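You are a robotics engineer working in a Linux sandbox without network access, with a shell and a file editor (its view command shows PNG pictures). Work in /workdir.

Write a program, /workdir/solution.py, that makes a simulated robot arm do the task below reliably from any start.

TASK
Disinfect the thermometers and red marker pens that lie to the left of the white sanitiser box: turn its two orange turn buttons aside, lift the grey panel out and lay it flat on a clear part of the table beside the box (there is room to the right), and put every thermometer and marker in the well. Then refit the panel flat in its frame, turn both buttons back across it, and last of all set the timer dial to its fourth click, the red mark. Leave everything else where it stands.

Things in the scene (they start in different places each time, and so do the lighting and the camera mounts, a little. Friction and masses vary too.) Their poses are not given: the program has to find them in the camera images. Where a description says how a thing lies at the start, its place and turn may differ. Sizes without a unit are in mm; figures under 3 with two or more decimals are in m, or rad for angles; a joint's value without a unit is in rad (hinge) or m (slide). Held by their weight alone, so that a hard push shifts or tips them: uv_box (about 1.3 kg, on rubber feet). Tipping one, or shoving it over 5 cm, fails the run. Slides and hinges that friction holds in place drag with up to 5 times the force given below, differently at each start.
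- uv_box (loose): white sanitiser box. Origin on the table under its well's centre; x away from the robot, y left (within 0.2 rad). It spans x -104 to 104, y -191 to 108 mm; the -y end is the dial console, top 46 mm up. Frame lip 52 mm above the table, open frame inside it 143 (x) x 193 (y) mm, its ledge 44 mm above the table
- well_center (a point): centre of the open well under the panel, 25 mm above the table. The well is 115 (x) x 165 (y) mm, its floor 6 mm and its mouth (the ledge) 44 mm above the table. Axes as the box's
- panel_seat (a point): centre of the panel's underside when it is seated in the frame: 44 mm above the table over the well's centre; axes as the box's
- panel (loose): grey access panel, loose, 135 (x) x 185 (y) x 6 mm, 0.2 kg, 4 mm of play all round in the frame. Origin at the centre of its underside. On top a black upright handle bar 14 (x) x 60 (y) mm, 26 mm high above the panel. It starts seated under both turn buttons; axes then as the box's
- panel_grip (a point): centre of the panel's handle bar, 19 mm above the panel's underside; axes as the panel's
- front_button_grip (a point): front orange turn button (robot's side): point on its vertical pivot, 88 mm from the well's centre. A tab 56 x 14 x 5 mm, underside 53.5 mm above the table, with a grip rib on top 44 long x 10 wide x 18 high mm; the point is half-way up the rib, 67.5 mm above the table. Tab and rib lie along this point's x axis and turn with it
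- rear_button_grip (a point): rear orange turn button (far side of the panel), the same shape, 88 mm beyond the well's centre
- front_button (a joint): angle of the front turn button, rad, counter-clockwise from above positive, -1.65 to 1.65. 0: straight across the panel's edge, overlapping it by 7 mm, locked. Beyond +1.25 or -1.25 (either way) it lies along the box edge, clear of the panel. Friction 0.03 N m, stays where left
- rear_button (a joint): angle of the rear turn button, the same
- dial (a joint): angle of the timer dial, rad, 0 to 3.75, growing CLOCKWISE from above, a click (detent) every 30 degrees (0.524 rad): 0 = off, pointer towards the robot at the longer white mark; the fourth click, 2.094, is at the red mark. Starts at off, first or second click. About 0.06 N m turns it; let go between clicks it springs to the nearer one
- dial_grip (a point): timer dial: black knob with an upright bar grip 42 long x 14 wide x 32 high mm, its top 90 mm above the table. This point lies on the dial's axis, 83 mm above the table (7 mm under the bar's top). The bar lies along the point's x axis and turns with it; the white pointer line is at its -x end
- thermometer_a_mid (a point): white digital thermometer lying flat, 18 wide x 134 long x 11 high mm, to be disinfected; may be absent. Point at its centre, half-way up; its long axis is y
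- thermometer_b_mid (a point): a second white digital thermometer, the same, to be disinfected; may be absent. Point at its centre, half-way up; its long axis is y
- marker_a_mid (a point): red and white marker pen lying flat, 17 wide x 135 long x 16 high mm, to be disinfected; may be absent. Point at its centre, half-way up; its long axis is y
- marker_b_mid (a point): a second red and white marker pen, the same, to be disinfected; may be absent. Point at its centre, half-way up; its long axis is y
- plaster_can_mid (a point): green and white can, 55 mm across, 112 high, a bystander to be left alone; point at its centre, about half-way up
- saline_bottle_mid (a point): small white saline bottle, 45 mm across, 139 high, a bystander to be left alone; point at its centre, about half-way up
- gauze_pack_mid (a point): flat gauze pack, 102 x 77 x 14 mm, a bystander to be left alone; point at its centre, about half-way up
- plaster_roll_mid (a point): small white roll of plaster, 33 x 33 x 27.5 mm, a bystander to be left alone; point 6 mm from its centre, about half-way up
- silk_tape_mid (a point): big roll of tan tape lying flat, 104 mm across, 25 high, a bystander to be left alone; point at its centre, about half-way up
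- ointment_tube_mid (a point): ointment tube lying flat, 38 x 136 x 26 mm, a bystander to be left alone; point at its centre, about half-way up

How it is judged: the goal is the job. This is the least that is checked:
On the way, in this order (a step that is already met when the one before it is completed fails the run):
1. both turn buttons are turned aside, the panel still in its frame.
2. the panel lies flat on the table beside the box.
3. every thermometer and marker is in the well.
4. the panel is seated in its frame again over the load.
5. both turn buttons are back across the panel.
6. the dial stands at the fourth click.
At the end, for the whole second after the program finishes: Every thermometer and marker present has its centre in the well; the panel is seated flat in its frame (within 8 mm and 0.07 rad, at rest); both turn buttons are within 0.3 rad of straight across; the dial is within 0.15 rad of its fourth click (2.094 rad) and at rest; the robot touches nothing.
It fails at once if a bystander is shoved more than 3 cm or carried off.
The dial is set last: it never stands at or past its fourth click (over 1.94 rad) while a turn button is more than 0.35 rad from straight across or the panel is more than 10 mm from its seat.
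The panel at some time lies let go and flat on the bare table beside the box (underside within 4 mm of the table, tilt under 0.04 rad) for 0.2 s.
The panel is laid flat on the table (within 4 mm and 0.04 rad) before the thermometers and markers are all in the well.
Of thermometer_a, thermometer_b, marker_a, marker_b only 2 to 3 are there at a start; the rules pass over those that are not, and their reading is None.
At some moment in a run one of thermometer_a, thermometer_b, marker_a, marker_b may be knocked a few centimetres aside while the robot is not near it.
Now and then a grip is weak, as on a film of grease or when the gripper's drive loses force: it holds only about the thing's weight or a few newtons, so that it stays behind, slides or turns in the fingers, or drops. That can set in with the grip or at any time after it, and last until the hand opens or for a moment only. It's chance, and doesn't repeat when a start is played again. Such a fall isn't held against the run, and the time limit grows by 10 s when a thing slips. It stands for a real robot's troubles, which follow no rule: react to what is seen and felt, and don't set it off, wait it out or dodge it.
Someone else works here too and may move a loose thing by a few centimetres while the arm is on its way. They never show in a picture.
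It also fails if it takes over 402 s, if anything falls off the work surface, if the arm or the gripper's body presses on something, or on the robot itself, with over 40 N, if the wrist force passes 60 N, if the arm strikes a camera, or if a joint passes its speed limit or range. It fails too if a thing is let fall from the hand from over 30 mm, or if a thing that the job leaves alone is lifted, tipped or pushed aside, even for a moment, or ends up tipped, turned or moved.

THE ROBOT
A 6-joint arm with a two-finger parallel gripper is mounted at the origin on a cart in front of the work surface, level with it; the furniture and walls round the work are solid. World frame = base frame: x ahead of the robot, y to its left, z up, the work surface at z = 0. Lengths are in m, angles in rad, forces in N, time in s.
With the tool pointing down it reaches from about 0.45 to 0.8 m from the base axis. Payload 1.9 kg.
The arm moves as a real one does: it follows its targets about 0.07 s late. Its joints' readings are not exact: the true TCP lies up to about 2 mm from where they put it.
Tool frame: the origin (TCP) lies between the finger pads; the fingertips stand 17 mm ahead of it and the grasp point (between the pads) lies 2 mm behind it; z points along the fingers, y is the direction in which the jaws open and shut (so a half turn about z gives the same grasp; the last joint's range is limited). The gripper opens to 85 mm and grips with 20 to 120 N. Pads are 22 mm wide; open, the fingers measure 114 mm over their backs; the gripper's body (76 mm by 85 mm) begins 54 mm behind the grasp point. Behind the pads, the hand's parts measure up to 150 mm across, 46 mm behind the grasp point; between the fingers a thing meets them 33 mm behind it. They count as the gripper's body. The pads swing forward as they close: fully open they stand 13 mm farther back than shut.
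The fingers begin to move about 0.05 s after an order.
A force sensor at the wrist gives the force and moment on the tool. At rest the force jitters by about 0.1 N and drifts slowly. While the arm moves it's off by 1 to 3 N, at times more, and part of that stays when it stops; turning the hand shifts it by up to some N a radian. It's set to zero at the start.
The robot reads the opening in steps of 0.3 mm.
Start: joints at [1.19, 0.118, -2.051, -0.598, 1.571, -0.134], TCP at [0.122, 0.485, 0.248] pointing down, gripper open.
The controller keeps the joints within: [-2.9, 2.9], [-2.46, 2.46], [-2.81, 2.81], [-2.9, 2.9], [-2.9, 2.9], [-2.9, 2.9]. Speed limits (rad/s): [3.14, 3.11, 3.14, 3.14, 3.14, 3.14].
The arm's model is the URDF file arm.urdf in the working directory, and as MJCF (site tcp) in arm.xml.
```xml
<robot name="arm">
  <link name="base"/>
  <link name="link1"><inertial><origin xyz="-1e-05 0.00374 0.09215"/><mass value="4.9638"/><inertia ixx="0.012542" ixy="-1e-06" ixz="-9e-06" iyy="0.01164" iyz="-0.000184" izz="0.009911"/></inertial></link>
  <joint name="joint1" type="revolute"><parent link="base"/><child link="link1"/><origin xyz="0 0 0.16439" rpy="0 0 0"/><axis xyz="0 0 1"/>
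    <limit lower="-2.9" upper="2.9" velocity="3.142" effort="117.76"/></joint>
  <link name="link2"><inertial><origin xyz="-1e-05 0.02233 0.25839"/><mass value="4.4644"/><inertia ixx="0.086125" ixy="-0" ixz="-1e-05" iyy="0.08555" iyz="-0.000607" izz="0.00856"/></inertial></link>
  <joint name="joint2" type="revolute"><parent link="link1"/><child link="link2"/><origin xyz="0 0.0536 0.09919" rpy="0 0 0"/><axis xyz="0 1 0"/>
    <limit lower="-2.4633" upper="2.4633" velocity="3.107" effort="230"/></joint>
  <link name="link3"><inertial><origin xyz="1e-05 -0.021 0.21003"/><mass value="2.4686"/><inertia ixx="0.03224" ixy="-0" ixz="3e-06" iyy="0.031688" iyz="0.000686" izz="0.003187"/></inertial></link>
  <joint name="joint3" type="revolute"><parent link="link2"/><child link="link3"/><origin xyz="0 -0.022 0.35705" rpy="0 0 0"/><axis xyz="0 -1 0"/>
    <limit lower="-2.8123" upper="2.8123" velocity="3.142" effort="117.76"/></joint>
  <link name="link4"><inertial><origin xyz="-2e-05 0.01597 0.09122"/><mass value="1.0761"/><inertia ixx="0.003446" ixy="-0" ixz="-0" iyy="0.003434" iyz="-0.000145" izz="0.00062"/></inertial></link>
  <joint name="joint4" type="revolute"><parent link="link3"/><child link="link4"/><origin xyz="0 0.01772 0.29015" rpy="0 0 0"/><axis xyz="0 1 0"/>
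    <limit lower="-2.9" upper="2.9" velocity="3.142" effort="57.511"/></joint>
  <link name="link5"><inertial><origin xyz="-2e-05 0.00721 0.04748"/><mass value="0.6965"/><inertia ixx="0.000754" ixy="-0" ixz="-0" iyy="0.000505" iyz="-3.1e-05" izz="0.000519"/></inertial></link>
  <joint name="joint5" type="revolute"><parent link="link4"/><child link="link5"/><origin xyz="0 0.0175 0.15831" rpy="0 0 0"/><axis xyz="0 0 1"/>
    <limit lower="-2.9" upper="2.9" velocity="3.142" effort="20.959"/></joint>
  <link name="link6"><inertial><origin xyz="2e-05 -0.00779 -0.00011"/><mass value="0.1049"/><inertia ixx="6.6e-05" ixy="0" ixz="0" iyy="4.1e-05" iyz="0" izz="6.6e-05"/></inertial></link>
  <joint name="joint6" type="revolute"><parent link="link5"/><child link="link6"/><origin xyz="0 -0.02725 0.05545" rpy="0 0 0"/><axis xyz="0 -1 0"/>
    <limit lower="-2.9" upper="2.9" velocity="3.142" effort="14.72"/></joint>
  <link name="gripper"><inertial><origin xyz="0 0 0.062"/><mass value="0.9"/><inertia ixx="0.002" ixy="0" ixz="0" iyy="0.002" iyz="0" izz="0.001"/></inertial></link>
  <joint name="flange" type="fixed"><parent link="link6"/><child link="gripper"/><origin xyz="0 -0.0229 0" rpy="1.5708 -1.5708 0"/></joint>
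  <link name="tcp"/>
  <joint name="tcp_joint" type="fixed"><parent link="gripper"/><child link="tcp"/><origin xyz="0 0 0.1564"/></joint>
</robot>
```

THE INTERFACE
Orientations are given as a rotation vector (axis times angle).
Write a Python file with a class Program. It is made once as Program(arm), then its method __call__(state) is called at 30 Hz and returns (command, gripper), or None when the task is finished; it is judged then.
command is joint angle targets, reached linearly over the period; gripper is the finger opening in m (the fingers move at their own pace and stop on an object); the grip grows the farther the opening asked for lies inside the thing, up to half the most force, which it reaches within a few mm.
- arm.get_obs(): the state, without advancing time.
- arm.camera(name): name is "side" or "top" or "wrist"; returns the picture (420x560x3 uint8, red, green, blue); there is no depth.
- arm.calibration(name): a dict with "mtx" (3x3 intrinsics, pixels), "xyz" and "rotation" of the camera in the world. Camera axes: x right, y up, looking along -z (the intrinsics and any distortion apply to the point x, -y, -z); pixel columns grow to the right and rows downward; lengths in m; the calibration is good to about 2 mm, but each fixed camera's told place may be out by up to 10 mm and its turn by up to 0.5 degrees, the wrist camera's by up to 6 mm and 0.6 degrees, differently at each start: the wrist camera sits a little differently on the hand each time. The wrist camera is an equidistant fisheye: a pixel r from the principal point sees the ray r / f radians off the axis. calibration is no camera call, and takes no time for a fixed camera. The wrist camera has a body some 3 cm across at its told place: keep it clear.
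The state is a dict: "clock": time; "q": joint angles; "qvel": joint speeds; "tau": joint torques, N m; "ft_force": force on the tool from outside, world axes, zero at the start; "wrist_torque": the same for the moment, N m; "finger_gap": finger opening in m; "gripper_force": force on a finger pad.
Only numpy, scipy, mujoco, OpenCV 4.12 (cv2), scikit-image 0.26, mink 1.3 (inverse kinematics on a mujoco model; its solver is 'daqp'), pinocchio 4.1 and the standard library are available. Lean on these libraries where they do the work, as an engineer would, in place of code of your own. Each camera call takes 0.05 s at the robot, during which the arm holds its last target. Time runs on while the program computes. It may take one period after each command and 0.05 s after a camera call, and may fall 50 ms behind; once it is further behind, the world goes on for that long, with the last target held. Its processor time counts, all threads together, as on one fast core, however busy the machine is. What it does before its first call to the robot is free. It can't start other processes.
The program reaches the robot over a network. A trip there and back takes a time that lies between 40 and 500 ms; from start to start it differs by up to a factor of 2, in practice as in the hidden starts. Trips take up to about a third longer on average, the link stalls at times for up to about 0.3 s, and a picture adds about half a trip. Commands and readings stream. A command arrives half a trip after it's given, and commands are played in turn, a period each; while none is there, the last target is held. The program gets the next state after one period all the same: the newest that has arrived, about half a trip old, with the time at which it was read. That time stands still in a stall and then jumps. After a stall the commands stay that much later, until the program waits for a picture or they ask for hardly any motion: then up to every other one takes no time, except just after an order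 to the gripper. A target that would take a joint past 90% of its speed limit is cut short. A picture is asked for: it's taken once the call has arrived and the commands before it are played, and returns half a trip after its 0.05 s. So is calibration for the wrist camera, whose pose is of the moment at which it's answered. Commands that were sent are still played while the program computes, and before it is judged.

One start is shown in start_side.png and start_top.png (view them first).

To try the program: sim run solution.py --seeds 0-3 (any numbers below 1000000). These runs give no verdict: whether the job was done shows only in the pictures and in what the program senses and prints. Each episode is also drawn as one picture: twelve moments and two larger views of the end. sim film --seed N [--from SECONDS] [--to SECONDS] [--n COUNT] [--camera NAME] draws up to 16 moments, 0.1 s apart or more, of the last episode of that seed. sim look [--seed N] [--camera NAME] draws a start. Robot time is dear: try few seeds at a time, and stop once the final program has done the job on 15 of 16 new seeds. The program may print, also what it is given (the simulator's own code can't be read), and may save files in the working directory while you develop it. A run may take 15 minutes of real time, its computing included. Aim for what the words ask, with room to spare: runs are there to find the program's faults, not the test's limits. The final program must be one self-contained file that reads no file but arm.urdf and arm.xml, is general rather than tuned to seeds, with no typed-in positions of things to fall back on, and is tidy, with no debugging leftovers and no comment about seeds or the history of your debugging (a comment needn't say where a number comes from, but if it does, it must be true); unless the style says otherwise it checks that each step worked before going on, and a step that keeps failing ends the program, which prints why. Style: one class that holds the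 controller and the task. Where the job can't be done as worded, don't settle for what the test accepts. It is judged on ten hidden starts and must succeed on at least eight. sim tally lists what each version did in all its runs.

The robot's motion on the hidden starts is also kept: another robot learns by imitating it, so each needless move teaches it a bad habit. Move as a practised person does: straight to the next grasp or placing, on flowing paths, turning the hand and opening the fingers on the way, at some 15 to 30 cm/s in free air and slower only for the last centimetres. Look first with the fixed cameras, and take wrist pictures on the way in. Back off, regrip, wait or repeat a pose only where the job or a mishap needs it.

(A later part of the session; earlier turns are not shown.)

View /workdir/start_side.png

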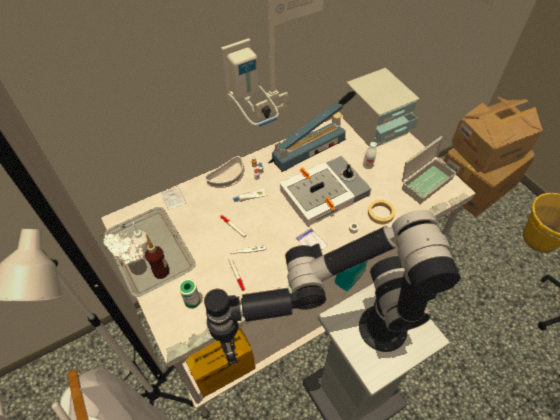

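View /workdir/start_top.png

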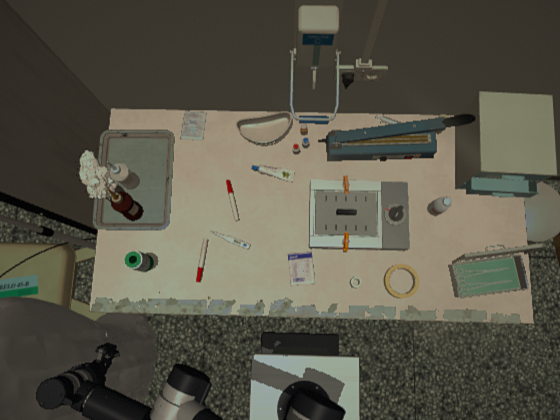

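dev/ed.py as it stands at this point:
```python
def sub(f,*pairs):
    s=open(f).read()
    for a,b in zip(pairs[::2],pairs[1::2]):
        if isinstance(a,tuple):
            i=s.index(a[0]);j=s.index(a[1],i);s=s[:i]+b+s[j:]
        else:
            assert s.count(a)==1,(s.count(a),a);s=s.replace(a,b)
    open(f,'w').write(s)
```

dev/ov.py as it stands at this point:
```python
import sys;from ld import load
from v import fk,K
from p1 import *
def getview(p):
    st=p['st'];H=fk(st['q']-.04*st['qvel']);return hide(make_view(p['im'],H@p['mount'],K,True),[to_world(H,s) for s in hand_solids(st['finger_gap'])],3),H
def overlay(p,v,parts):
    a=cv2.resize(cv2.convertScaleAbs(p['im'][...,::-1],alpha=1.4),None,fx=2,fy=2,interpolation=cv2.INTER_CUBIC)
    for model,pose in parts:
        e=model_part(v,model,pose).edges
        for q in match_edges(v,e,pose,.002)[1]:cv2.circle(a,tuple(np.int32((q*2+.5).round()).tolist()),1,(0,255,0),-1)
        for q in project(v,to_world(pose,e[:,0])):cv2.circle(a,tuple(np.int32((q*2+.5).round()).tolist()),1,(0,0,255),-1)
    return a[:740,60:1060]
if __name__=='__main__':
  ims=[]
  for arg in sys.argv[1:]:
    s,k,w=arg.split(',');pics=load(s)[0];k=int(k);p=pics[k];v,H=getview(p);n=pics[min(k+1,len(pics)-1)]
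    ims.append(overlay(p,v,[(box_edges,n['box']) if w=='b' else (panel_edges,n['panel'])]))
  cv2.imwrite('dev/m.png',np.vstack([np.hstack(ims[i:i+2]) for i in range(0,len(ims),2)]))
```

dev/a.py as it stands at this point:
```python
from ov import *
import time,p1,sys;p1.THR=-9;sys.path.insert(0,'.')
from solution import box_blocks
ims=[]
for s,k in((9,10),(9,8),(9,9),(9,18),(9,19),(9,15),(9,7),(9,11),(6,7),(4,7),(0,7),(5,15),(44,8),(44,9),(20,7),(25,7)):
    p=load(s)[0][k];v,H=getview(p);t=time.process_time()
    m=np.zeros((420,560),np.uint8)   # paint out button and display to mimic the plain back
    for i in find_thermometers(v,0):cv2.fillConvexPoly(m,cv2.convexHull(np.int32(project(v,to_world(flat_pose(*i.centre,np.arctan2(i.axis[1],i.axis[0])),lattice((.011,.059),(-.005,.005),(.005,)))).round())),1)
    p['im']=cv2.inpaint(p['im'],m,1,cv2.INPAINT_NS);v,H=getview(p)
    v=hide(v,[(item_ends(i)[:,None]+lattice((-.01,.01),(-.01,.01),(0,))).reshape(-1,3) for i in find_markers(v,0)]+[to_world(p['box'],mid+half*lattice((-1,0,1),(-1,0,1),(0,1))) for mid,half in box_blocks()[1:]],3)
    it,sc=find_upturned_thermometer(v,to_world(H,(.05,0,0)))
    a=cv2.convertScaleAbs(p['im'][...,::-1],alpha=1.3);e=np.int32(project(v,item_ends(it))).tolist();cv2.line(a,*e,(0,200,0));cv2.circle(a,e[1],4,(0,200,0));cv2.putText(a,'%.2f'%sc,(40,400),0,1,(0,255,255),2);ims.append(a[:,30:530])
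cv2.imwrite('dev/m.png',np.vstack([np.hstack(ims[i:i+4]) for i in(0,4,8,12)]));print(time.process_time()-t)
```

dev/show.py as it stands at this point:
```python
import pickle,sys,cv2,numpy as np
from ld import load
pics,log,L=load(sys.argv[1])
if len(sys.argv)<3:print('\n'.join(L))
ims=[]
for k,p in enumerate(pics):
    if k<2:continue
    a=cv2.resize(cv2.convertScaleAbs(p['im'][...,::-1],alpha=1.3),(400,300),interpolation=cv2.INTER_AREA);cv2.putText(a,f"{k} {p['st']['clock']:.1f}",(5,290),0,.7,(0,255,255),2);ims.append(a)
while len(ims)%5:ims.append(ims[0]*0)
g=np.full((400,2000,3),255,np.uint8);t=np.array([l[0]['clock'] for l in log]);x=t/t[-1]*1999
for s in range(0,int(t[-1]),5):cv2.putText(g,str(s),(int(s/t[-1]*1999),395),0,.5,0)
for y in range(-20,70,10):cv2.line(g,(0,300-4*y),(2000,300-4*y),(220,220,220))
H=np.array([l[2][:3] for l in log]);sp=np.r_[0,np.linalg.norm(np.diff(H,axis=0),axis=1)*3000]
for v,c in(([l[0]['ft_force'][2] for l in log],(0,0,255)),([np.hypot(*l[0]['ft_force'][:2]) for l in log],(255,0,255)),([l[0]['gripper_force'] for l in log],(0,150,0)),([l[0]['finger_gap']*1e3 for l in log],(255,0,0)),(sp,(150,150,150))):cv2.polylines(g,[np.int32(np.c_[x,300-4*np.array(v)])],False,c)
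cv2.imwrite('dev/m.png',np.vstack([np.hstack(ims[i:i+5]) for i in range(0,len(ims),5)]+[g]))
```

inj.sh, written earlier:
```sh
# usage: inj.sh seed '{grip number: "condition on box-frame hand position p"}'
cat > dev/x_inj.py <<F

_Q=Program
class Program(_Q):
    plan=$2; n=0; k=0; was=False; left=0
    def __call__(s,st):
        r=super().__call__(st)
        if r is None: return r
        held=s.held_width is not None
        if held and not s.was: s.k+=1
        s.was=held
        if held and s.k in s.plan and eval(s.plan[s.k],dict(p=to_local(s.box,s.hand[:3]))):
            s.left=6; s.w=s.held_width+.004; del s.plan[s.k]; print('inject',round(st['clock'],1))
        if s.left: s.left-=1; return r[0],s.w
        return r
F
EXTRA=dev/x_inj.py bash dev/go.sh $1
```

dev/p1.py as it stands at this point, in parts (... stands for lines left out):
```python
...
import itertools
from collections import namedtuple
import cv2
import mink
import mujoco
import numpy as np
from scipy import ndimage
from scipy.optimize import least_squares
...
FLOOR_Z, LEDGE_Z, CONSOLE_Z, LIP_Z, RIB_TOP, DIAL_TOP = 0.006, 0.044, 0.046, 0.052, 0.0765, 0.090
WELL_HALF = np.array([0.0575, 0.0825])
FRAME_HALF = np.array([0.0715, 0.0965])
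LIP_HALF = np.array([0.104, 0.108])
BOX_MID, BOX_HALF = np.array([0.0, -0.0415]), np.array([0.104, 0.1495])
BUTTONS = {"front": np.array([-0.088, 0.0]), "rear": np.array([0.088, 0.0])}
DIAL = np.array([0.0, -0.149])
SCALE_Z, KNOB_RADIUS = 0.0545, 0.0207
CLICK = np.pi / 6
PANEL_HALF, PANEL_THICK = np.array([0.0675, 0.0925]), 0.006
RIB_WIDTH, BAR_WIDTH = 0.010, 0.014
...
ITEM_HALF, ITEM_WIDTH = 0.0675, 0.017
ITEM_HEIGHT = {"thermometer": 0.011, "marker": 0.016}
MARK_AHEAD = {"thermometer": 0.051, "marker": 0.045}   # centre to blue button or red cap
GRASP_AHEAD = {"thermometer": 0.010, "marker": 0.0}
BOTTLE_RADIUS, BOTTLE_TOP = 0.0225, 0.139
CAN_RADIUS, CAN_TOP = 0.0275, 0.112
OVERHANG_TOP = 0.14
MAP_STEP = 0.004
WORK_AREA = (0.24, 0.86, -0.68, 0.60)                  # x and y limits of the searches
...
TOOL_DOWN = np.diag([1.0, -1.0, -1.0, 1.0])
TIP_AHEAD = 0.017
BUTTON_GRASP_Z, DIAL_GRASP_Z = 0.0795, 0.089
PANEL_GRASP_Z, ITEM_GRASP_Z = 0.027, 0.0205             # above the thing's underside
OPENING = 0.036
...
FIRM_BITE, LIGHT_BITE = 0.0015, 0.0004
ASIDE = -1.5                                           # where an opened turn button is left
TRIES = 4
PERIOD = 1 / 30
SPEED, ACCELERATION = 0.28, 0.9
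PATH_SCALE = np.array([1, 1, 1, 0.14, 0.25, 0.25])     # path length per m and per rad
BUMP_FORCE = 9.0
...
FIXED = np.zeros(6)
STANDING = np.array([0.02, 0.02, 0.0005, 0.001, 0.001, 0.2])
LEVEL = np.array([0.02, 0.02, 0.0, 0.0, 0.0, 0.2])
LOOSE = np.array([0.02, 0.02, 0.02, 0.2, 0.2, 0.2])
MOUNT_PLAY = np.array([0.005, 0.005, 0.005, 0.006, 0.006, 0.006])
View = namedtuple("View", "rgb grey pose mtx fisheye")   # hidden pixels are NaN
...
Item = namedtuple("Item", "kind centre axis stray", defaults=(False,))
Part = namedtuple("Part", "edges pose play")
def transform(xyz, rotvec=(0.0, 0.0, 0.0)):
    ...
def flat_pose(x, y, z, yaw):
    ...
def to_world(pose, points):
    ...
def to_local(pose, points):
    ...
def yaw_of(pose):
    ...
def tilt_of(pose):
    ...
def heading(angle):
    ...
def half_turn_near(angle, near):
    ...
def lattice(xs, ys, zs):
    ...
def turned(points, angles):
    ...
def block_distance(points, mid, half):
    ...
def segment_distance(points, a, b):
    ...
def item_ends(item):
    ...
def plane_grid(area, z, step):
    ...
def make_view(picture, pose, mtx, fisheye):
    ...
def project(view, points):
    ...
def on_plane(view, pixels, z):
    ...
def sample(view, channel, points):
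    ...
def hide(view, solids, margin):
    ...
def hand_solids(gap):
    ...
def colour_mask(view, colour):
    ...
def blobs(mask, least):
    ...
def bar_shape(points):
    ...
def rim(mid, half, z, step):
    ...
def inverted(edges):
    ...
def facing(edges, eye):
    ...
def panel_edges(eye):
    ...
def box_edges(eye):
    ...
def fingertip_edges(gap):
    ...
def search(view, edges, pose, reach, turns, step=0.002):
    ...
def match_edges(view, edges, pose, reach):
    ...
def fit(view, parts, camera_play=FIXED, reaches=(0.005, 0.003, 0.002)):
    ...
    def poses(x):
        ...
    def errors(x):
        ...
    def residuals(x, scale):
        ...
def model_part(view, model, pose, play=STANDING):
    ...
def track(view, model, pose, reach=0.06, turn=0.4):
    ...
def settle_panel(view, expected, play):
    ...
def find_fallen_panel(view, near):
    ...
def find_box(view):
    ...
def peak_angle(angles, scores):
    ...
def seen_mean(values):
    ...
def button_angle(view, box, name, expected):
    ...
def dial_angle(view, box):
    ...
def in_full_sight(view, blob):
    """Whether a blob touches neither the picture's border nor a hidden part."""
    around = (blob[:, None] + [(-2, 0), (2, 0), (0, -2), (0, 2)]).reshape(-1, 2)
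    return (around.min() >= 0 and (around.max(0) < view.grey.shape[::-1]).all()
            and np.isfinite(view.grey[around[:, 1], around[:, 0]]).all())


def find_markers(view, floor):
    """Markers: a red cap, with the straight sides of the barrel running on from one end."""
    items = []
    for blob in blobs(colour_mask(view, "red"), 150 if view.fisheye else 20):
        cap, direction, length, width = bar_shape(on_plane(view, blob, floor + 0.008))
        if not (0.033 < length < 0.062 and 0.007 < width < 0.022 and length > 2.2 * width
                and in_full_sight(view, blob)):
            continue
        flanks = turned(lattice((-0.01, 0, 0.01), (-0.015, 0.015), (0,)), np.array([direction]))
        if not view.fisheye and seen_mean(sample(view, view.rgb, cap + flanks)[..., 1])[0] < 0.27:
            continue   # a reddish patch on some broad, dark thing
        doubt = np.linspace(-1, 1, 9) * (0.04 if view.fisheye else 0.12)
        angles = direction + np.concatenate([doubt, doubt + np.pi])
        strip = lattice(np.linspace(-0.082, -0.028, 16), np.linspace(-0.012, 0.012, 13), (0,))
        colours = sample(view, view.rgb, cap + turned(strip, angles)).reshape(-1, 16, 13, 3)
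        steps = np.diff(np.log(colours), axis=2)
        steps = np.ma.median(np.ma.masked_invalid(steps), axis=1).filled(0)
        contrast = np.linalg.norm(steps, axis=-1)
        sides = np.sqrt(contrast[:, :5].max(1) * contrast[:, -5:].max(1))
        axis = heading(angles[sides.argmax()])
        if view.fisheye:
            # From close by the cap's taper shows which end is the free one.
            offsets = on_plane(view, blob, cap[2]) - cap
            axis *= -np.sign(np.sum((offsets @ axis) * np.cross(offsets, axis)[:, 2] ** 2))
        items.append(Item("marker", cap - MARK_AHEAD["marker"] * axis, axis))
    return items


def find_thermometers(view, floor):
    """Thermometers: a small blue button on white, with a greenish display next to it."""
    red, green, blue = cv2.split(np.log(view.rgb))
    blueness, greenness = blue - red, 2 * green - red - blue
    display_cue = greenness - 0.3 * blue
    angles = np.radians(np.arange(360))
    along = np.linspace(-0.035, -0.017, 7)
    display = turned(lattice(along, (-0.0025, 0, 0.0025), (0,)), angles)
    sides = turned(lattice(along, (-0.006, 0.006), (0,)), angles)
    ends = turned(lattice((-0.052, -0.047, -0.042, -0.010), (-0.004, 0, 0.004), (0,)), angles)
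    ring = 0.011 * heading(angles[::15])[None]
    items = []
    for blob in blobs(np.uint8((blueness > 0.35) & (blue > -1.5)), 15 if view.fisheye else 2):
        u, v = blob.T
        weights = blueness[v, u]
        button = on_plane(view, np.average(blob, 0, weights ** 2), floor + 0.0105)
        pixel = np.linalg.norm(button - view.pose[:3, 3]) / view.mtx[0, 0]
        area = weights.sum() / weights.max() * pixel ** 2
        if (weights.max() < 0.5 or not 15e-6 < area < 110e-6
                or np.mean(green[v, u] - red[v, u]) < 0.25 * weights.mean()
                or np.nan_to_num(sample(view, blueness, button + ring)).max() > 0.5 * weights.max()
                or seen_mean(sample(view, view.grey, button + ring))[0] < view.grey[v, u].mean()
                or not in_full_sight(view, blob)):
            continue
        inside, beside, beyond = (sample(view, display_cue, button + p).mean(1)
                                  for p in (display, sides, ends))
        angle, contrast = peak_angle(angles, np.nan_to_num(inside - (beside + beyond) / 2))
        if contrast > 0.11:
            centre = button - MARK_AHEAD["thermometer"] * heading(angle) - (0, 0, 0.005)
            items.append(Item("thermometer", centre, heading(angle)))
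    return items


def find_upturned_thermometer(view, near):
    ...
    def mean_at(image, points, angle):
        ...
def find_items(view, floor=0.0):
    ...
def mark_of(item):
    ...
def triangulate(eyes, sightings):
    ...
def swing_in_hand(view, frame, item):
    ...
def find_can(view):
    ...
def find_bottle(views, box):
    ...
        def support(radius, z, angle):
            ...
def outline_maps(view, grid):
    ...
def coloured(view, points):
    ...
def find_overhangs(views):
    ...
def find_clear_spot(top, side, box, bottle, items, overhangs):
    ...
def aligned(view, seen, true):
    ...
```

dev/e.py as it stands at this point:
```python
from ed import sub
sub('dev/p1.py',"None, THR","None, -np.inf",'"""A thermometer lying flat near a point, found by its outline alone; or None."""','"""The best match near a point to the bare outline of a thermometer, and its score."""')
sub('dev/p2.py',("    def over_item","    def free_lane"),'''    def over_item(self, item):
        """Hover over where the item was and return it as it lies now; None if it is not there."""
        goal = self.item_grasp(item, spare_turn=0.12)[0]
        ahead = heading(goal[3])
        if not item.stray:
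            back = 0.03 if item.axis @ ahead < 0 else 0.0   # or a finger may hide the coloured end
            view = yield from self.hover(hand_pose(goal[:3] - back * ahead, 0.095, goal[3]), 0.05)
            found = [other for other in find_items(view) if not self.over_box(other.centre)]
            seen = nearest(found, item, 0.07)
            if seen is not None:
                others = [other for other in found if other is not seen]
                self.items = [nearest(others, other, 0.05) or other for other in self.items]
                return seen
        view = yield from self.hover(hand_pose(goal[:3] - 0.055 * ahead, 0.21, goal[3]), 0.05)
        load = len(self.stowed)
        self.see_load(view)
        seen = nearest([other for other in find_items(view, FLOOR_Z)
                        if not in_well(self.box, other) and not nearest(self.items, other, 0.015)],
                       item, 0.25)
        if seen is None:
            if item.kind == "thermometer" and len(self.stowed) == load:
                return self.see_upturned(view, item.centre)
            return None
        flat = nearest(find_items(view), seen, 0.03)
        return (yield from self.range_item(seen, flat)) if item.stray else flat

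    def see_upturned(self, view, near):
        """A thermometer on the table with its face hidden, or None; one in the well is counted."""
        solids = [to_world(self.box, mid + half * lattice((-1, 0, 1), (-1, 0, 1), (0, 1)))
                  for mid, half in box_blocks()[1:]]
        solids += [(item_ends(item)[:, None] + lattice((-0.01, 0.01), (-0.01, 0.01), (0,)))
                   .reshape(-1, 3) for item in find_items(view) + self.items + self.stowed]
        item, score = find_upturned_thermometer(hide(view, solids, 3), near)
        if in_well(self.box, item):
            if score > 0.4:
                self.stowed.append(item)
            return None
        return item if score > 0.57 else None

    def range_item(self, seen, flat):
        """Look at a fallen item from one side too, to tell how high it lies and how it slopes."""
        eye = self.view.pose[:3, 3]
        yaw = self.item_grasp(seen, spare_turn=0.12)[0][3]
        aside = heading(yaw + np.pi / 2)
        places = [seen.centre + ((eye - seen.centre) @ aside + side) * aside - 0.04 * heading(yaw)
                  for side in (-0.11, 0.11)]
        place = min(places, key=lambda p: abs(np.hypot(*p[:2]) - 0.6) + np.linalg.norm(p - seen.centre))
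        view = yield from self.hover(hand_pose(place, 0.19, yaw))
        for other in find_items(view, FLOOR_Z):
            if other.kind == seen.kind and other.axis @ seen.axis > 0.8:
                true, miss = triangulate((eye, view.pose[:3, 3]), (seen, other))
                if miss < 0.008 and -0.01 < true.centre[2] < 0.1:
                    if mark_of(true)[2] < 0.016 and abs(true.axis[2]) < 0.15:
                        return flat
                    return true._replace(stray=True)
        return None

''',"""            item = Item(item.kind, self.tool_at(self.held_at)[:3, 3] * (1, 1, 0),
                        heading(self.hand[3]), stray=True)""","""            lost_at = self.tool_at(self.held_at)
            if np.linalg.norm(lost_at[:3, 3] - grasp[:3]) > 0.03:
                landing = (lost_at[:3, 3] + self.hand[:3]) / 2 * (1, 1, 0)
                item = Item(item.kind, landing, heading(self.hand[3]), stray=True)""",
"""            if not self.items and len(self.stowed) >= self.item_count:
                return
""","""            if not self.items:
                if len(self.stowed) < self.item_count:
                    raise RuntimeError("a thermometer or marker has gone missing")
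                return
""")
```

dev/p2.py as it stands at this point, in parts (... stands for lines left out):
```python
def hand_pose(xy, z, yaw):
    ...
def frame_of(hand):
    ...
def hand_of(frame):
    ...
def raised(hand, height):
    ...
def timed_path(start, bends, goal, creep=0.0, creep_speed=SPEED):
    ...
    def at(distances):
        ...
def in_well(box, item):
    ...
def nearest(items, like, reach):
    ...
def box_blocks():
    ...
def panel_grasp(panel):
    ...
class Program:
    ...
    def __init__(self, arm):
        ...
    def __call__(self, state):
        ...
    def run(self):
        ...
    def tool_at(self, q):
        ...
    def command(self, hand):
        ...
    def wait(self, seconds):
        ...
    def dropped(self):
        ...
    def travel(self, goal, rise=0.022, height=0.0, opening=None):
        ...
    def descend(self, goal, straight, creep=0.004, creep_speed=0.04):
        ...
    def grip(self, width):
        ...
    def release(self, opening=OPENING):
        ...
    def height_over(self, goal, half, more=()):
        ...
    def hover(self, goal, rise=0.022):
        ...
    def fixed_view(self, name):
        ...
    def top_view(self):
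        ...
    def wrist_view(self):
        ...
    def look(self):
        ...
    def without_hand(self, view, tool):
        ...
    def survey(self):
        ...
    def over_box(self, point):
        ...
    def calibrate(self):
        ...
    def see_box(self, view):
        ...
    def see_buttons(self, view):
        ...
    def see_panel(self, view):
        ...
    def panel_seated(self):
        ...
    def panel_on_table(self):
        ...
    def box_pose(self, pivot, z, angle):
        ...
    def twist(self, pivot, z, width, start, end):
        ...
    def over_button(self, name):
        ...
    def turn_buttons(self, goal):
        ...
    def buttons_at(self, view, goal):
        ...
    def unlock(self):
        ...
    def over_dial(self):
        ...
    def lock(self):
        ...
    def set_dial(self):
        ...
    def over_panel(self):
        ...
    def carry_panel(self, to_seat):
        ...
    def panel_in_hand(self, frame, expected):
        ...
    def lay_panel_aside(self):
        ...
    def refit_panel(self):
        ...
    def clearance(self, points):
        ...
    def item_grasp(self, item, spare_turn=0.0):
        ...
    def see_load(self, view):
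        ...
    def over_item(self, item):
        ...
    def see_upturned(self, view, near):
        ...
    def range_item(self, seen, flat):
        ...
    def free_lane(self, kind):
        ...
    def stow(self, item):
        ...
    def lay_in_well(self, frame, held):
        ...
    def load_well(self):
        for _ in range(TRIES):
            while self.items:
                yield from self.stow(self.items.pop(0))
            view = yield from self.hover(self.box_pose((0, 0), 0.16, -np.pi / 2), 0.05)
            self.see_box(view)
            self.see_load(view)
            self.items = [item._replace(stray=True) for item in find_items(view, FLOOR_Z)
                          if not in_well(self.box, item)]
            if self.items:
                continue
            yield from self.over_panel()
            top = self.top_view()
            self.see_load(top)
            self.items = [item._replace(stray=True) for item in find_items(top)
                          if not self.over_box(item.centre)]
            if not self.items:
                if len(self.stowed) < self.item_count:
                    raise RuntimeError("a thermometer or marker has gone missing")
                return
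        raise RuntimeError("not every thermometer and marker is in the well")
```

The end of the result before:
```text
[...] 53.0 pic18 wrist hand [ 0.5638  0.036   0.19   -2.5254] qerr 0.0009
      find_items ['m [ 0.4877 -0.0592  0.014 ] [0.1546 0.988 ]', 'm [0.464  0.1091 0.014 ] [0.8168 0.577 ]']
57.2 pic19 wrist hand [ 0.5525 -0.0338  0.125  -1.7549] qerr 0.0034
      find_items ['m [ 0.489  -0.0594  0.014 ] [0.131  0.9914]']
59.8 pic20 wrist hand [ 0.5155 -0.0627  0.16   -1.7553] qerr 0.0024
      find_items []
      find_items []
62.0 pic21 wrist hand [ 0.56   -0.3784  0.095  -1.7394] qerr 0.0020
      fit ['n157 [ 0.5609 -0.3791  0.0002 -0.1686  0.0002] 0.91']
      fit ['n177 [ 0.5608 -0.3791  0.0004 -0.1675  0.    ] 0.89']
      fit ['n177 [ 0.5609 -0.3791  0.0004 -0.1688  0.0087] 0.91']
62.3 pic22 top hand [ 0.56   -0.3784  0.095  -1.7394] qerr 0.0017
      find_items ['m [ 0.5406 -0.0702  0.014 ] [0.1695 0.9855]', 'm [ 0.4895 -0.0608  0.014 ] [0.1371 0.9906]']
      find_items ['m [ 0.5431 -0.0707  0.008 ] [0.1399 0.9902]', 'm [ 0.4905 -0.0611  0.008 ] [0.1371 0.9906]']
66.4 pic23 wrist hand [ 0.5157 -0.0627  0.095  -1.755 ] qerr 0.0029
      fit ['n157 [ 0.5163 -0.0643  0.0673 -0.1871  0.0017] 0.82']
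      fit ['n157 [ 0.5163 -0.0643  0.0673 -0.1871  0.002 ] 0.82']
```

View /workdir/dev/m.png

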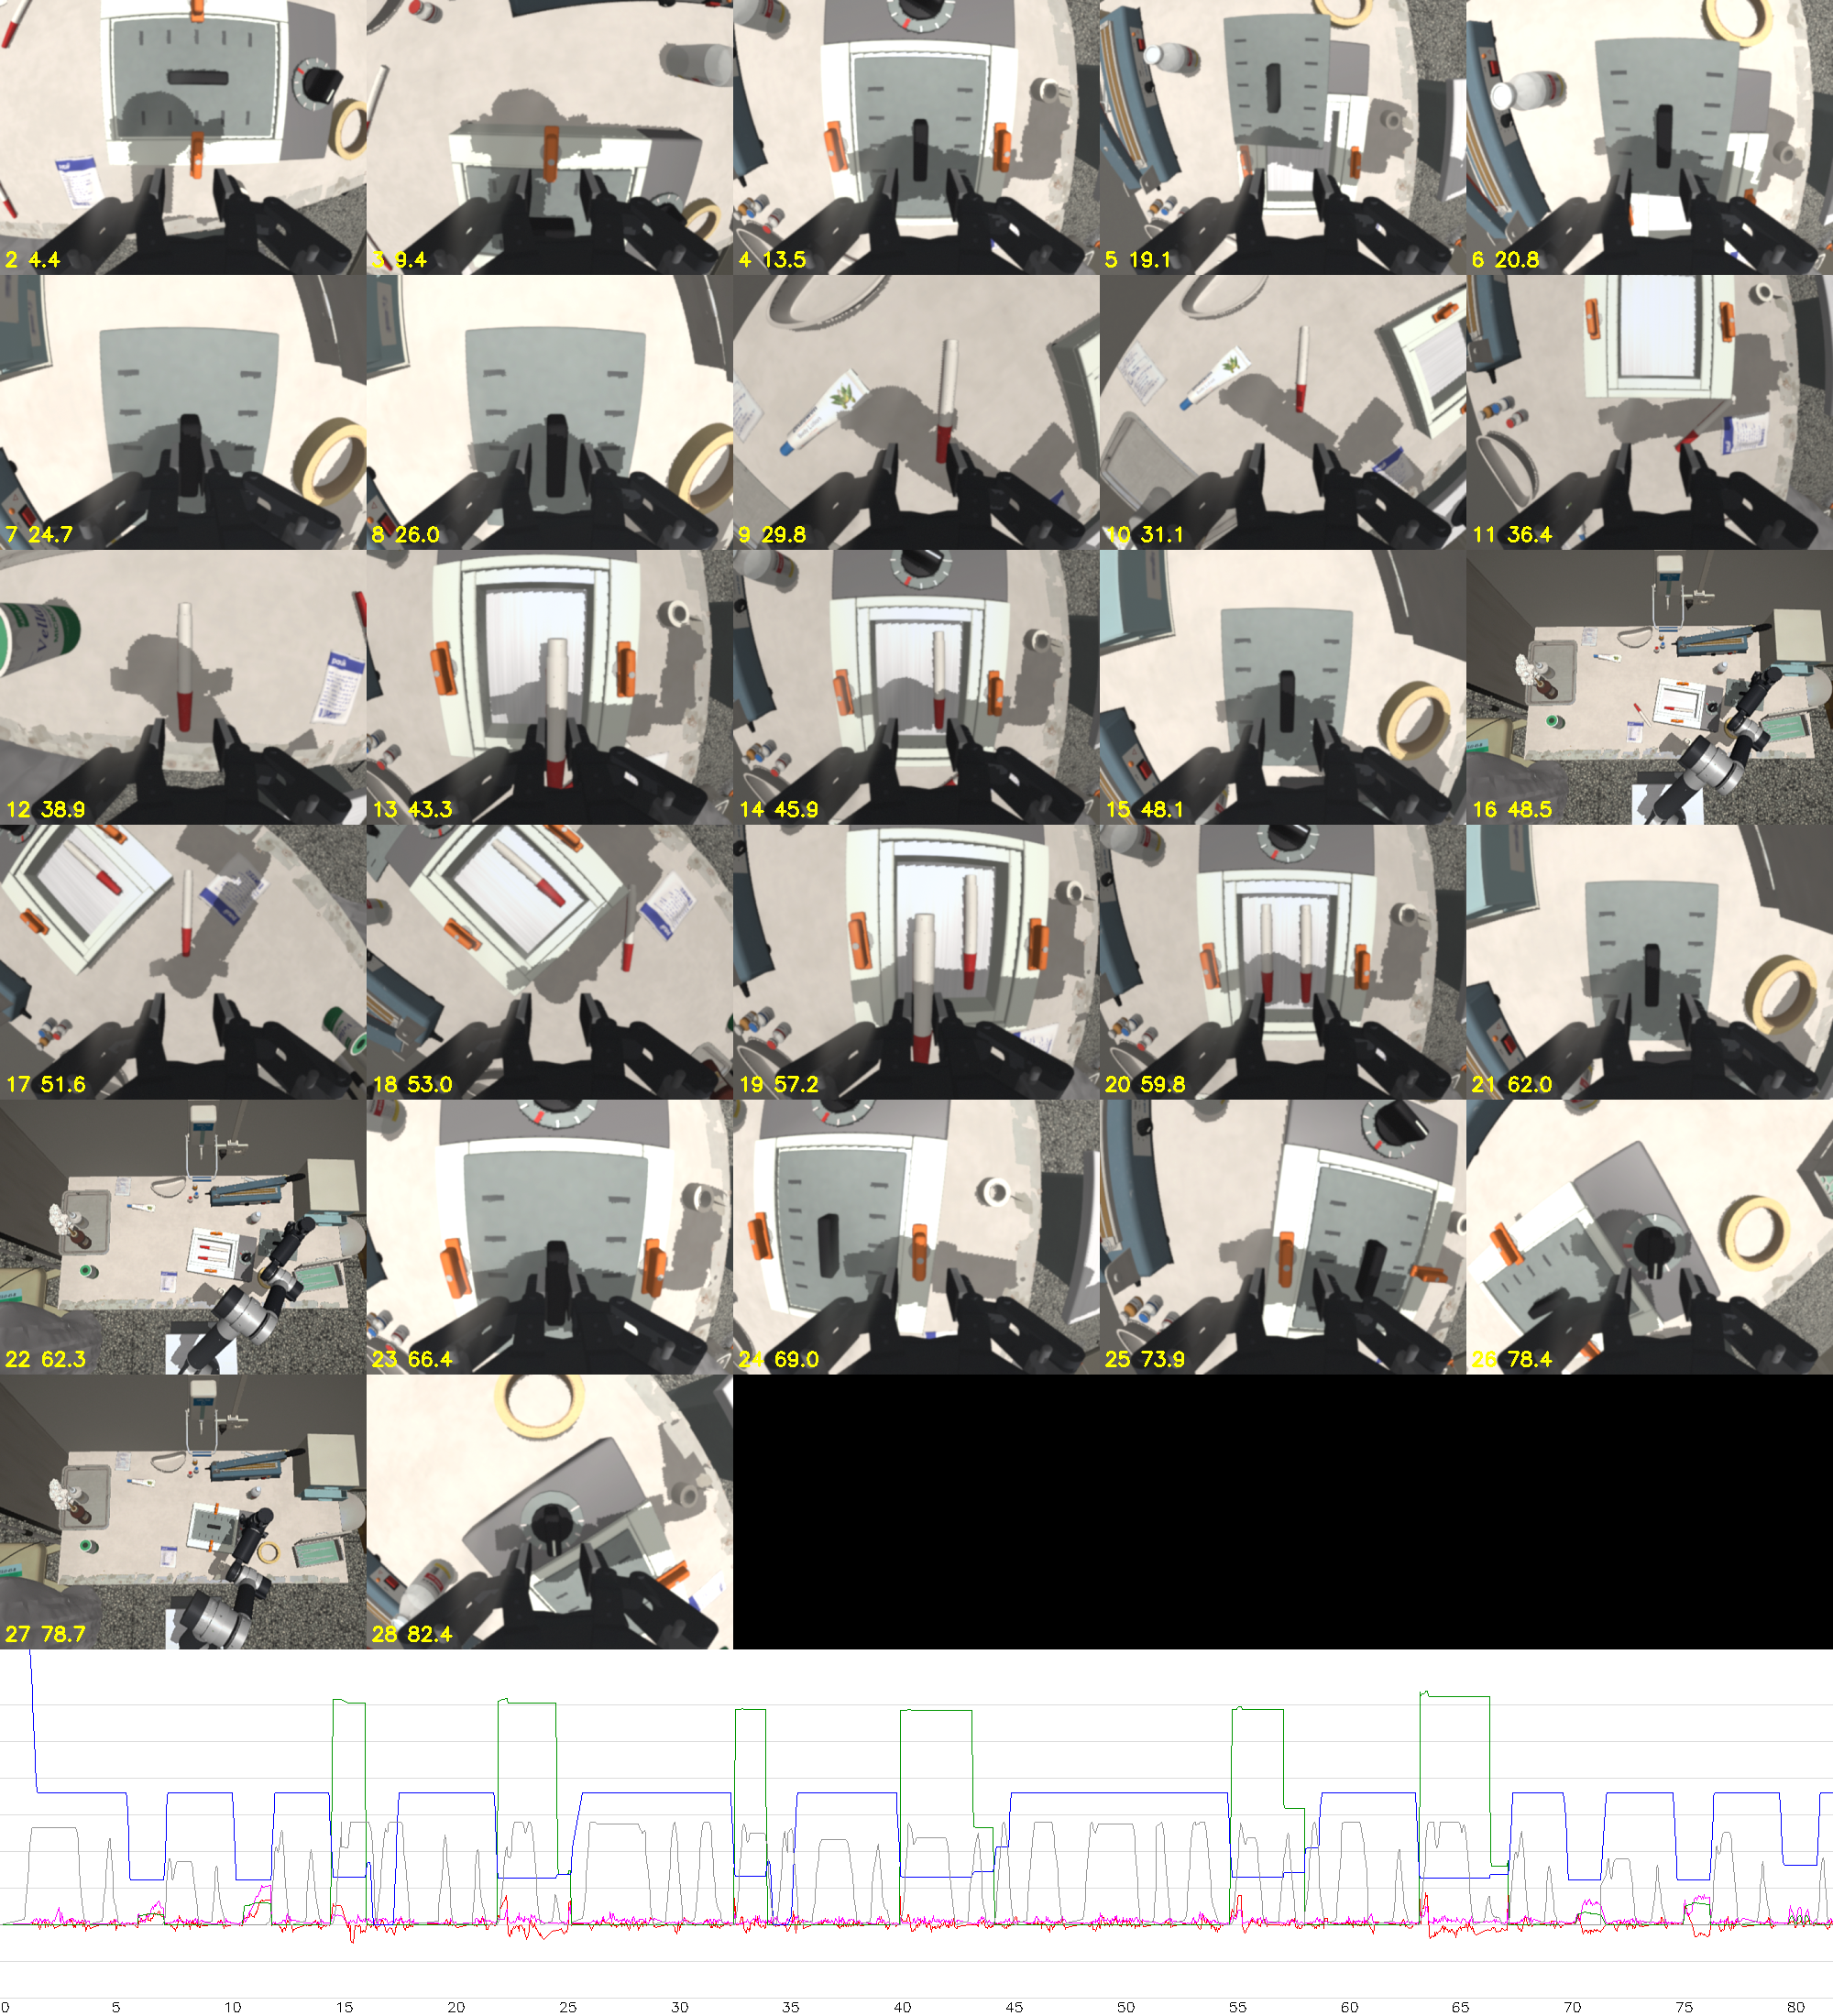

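```bash
cd /workdir; cat > dev/e.py <<'E'
from ed import sub
sub('dev/p1.py',("def find_markers","def find_thermometers"),'''def find_markers(view, floor):
    """Markers: a red cap, with the straight sides of the barrel running on from one end."""
    items = []
    for blob in blobs(colour_mask(view, "red"), 150 if view.fisheye else 20):
        patch = on_plane(view, blob, floor + 0.008)
        cap, direction, length, width = bar_shape(patch)
        if not (0.031 < length < 0.064 and 0.007 < width < 0.022 and length > 2.2 * width):
            continue
        flanks = turned(lattice((-0.01, 0, 0.01), (-0.015, 0.015), (0,)), np.array([direction]))
        if not view.fisheye and seen_mean(sample(view, view.rgb, cap + flanks)[..., 1])[0] < 0.27:
            continue   # a reddish patch on some broad, dark thing
        whole = in_full_sight(view, blob)
        doubt = np.linspace(-1, 1, 9) * (0.04 if view.fisheye and whole else 0.12)
        angles = direction + np.concatenate([doubt, doubt + np.pi])
        strip = lattice(np.linspace(-0.082, -0.028, 16), np.linspace(-0.012, 0.012, 13), (0,))
        colours = sample(view, view.rgb, cap + turned(strip, angles)).reshape(-1, 16, 13, 3)
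        steps = np.ma.masked_invalid(np.diff(np.log(colours), axis=2))
        contrast = np.linalg.norm(np.ma.median(steps, axis=1).filled(0), axis=-1)
        axis = heading(angles[np.argmax(contrast[:, :5].max(1) * contrast[:, -5:].max(1))])
        if view.fisheye:
            # From close by the cap's taper shows which end is the free one.
            if np.sum(((patch - cap) @ axis) * np.cross(patch - cap, axis)[:, 2] ** 2) > 0:
                if not whole:
                    continue
                axis = -axis
            if not whole:
                cap = cap + (((patch - cap) @ axis).min() + 0.023) * axis
        items.append(Item("marker", cap - MARK_AHEAD["marker"] * axis, axis))
    return items


''')
sub('dev/p2.py',"0.055 * ahead, 0.21","0.06 * ahead, 0.22","(lost_at[:3, 3] + self.hand[:3]) / 2 * (1, 1, 0)","lost_at[:3, 3] * (1, 1, 0)","self.box_pose((0, 0), 0.16,","self.box_pose((0, 0.01), 0.165,")
E
PYTHONPATH=dev python3 dev/e.py; cat > dev/a.py <<'E'
from ov import *
for s,k in((19,9),(19,10),(19,11),(19,14),(19,20),(9,14),(9,13),(9,8),(9,10),(9,11),(6,7),(6,9)):
    v,H=getview(load(s)[0][k]);print(s,k,[(i.centre[:2],i.axis[:2]) for i in find_markers(v,0)])
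E
python3 dev/a.py | sed 's/array//g'; bash dev/inj.sh 24 '{2:"p[1]<.085"}';bash dev/inj.sh 29 '{2:"p[2]>.11",5:"p[1]>-.27"}'; python3 dev/show.py 29 q; cp dev/m.png dev/m2.png;  python3 dev/show.py 24 q
```

View /workdir/dev/m.png

```text
19 9 [(([0.6675, 0.1687]), ([-0.6882,  0.7255]))]
19 10 [(([0.6688, 0.1666]), ([-0.6992,  0.715 ]))]
19 11 []
19 14 [(([ 0.4905, -0.0538]), ([0.1051, 0.9945]))]
19 20 [(([ 0.5411, -0.0637]), ([0.1737, 0.9848])), (([ 0.4908, -0.0541]), ([0.1073, 0.9942]))]
9 14 [(([0.4637, 0.3528]), ([-0.9353, -0.3539]))]
9 13 []
9 8 [(([0.4941, 0.3192]), ([-0.9172, -0.3983]))]
9 10 []
9 11 [(([0.4928, 0.3156]), ([-0.917 , -0.3989]))]
6 7 [(([0.4018, 0.3081]), ([-0.0316, -0.9995]))]
6 9 [(([0.4025, 0.3108]), ([-0.0447, -0.999 ]))]
seed 24: ran (78.97 s, 1.52 s of it while the program computed)
  peaks (forces smoothed over 0.04 s; joint_speed as a share of its limit): {'wrist_N': 10.41, 'joint_speed': 0.51}; upsets: ['marker_a was moved 35 mm at 8.2 s', 'marker_a knocked at 36.1 s']
  printed:
    inject 24.6
    The marker slipped from the fingers.
    The marker slipped from the fingers.
    Stopped: not every thermometer and marker is in the well.
seed 24 drawn, picture: /workdir/pics/film_31_24.png
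seed 29: ran (76.28 s, 1.4 s of it while the program computed)
  peaks (forces smoothed over 0.04 s; joint_speed as a share of its limit): {'wrist_N': 12.91, 'joint_speed': 0.51}; upsets: ['thermometer_a knocked at 24.3 s']
  printed:
    inject 25.2
    The thermometer slipped from the fingers.
    inject 49.5
    The panel slipped from the fingers.
    Done: 2 items in the well, panel locked, dial at 2.09 rad.
seed 29 drawn, picture: /workdir/pics/film_32_29.png
```

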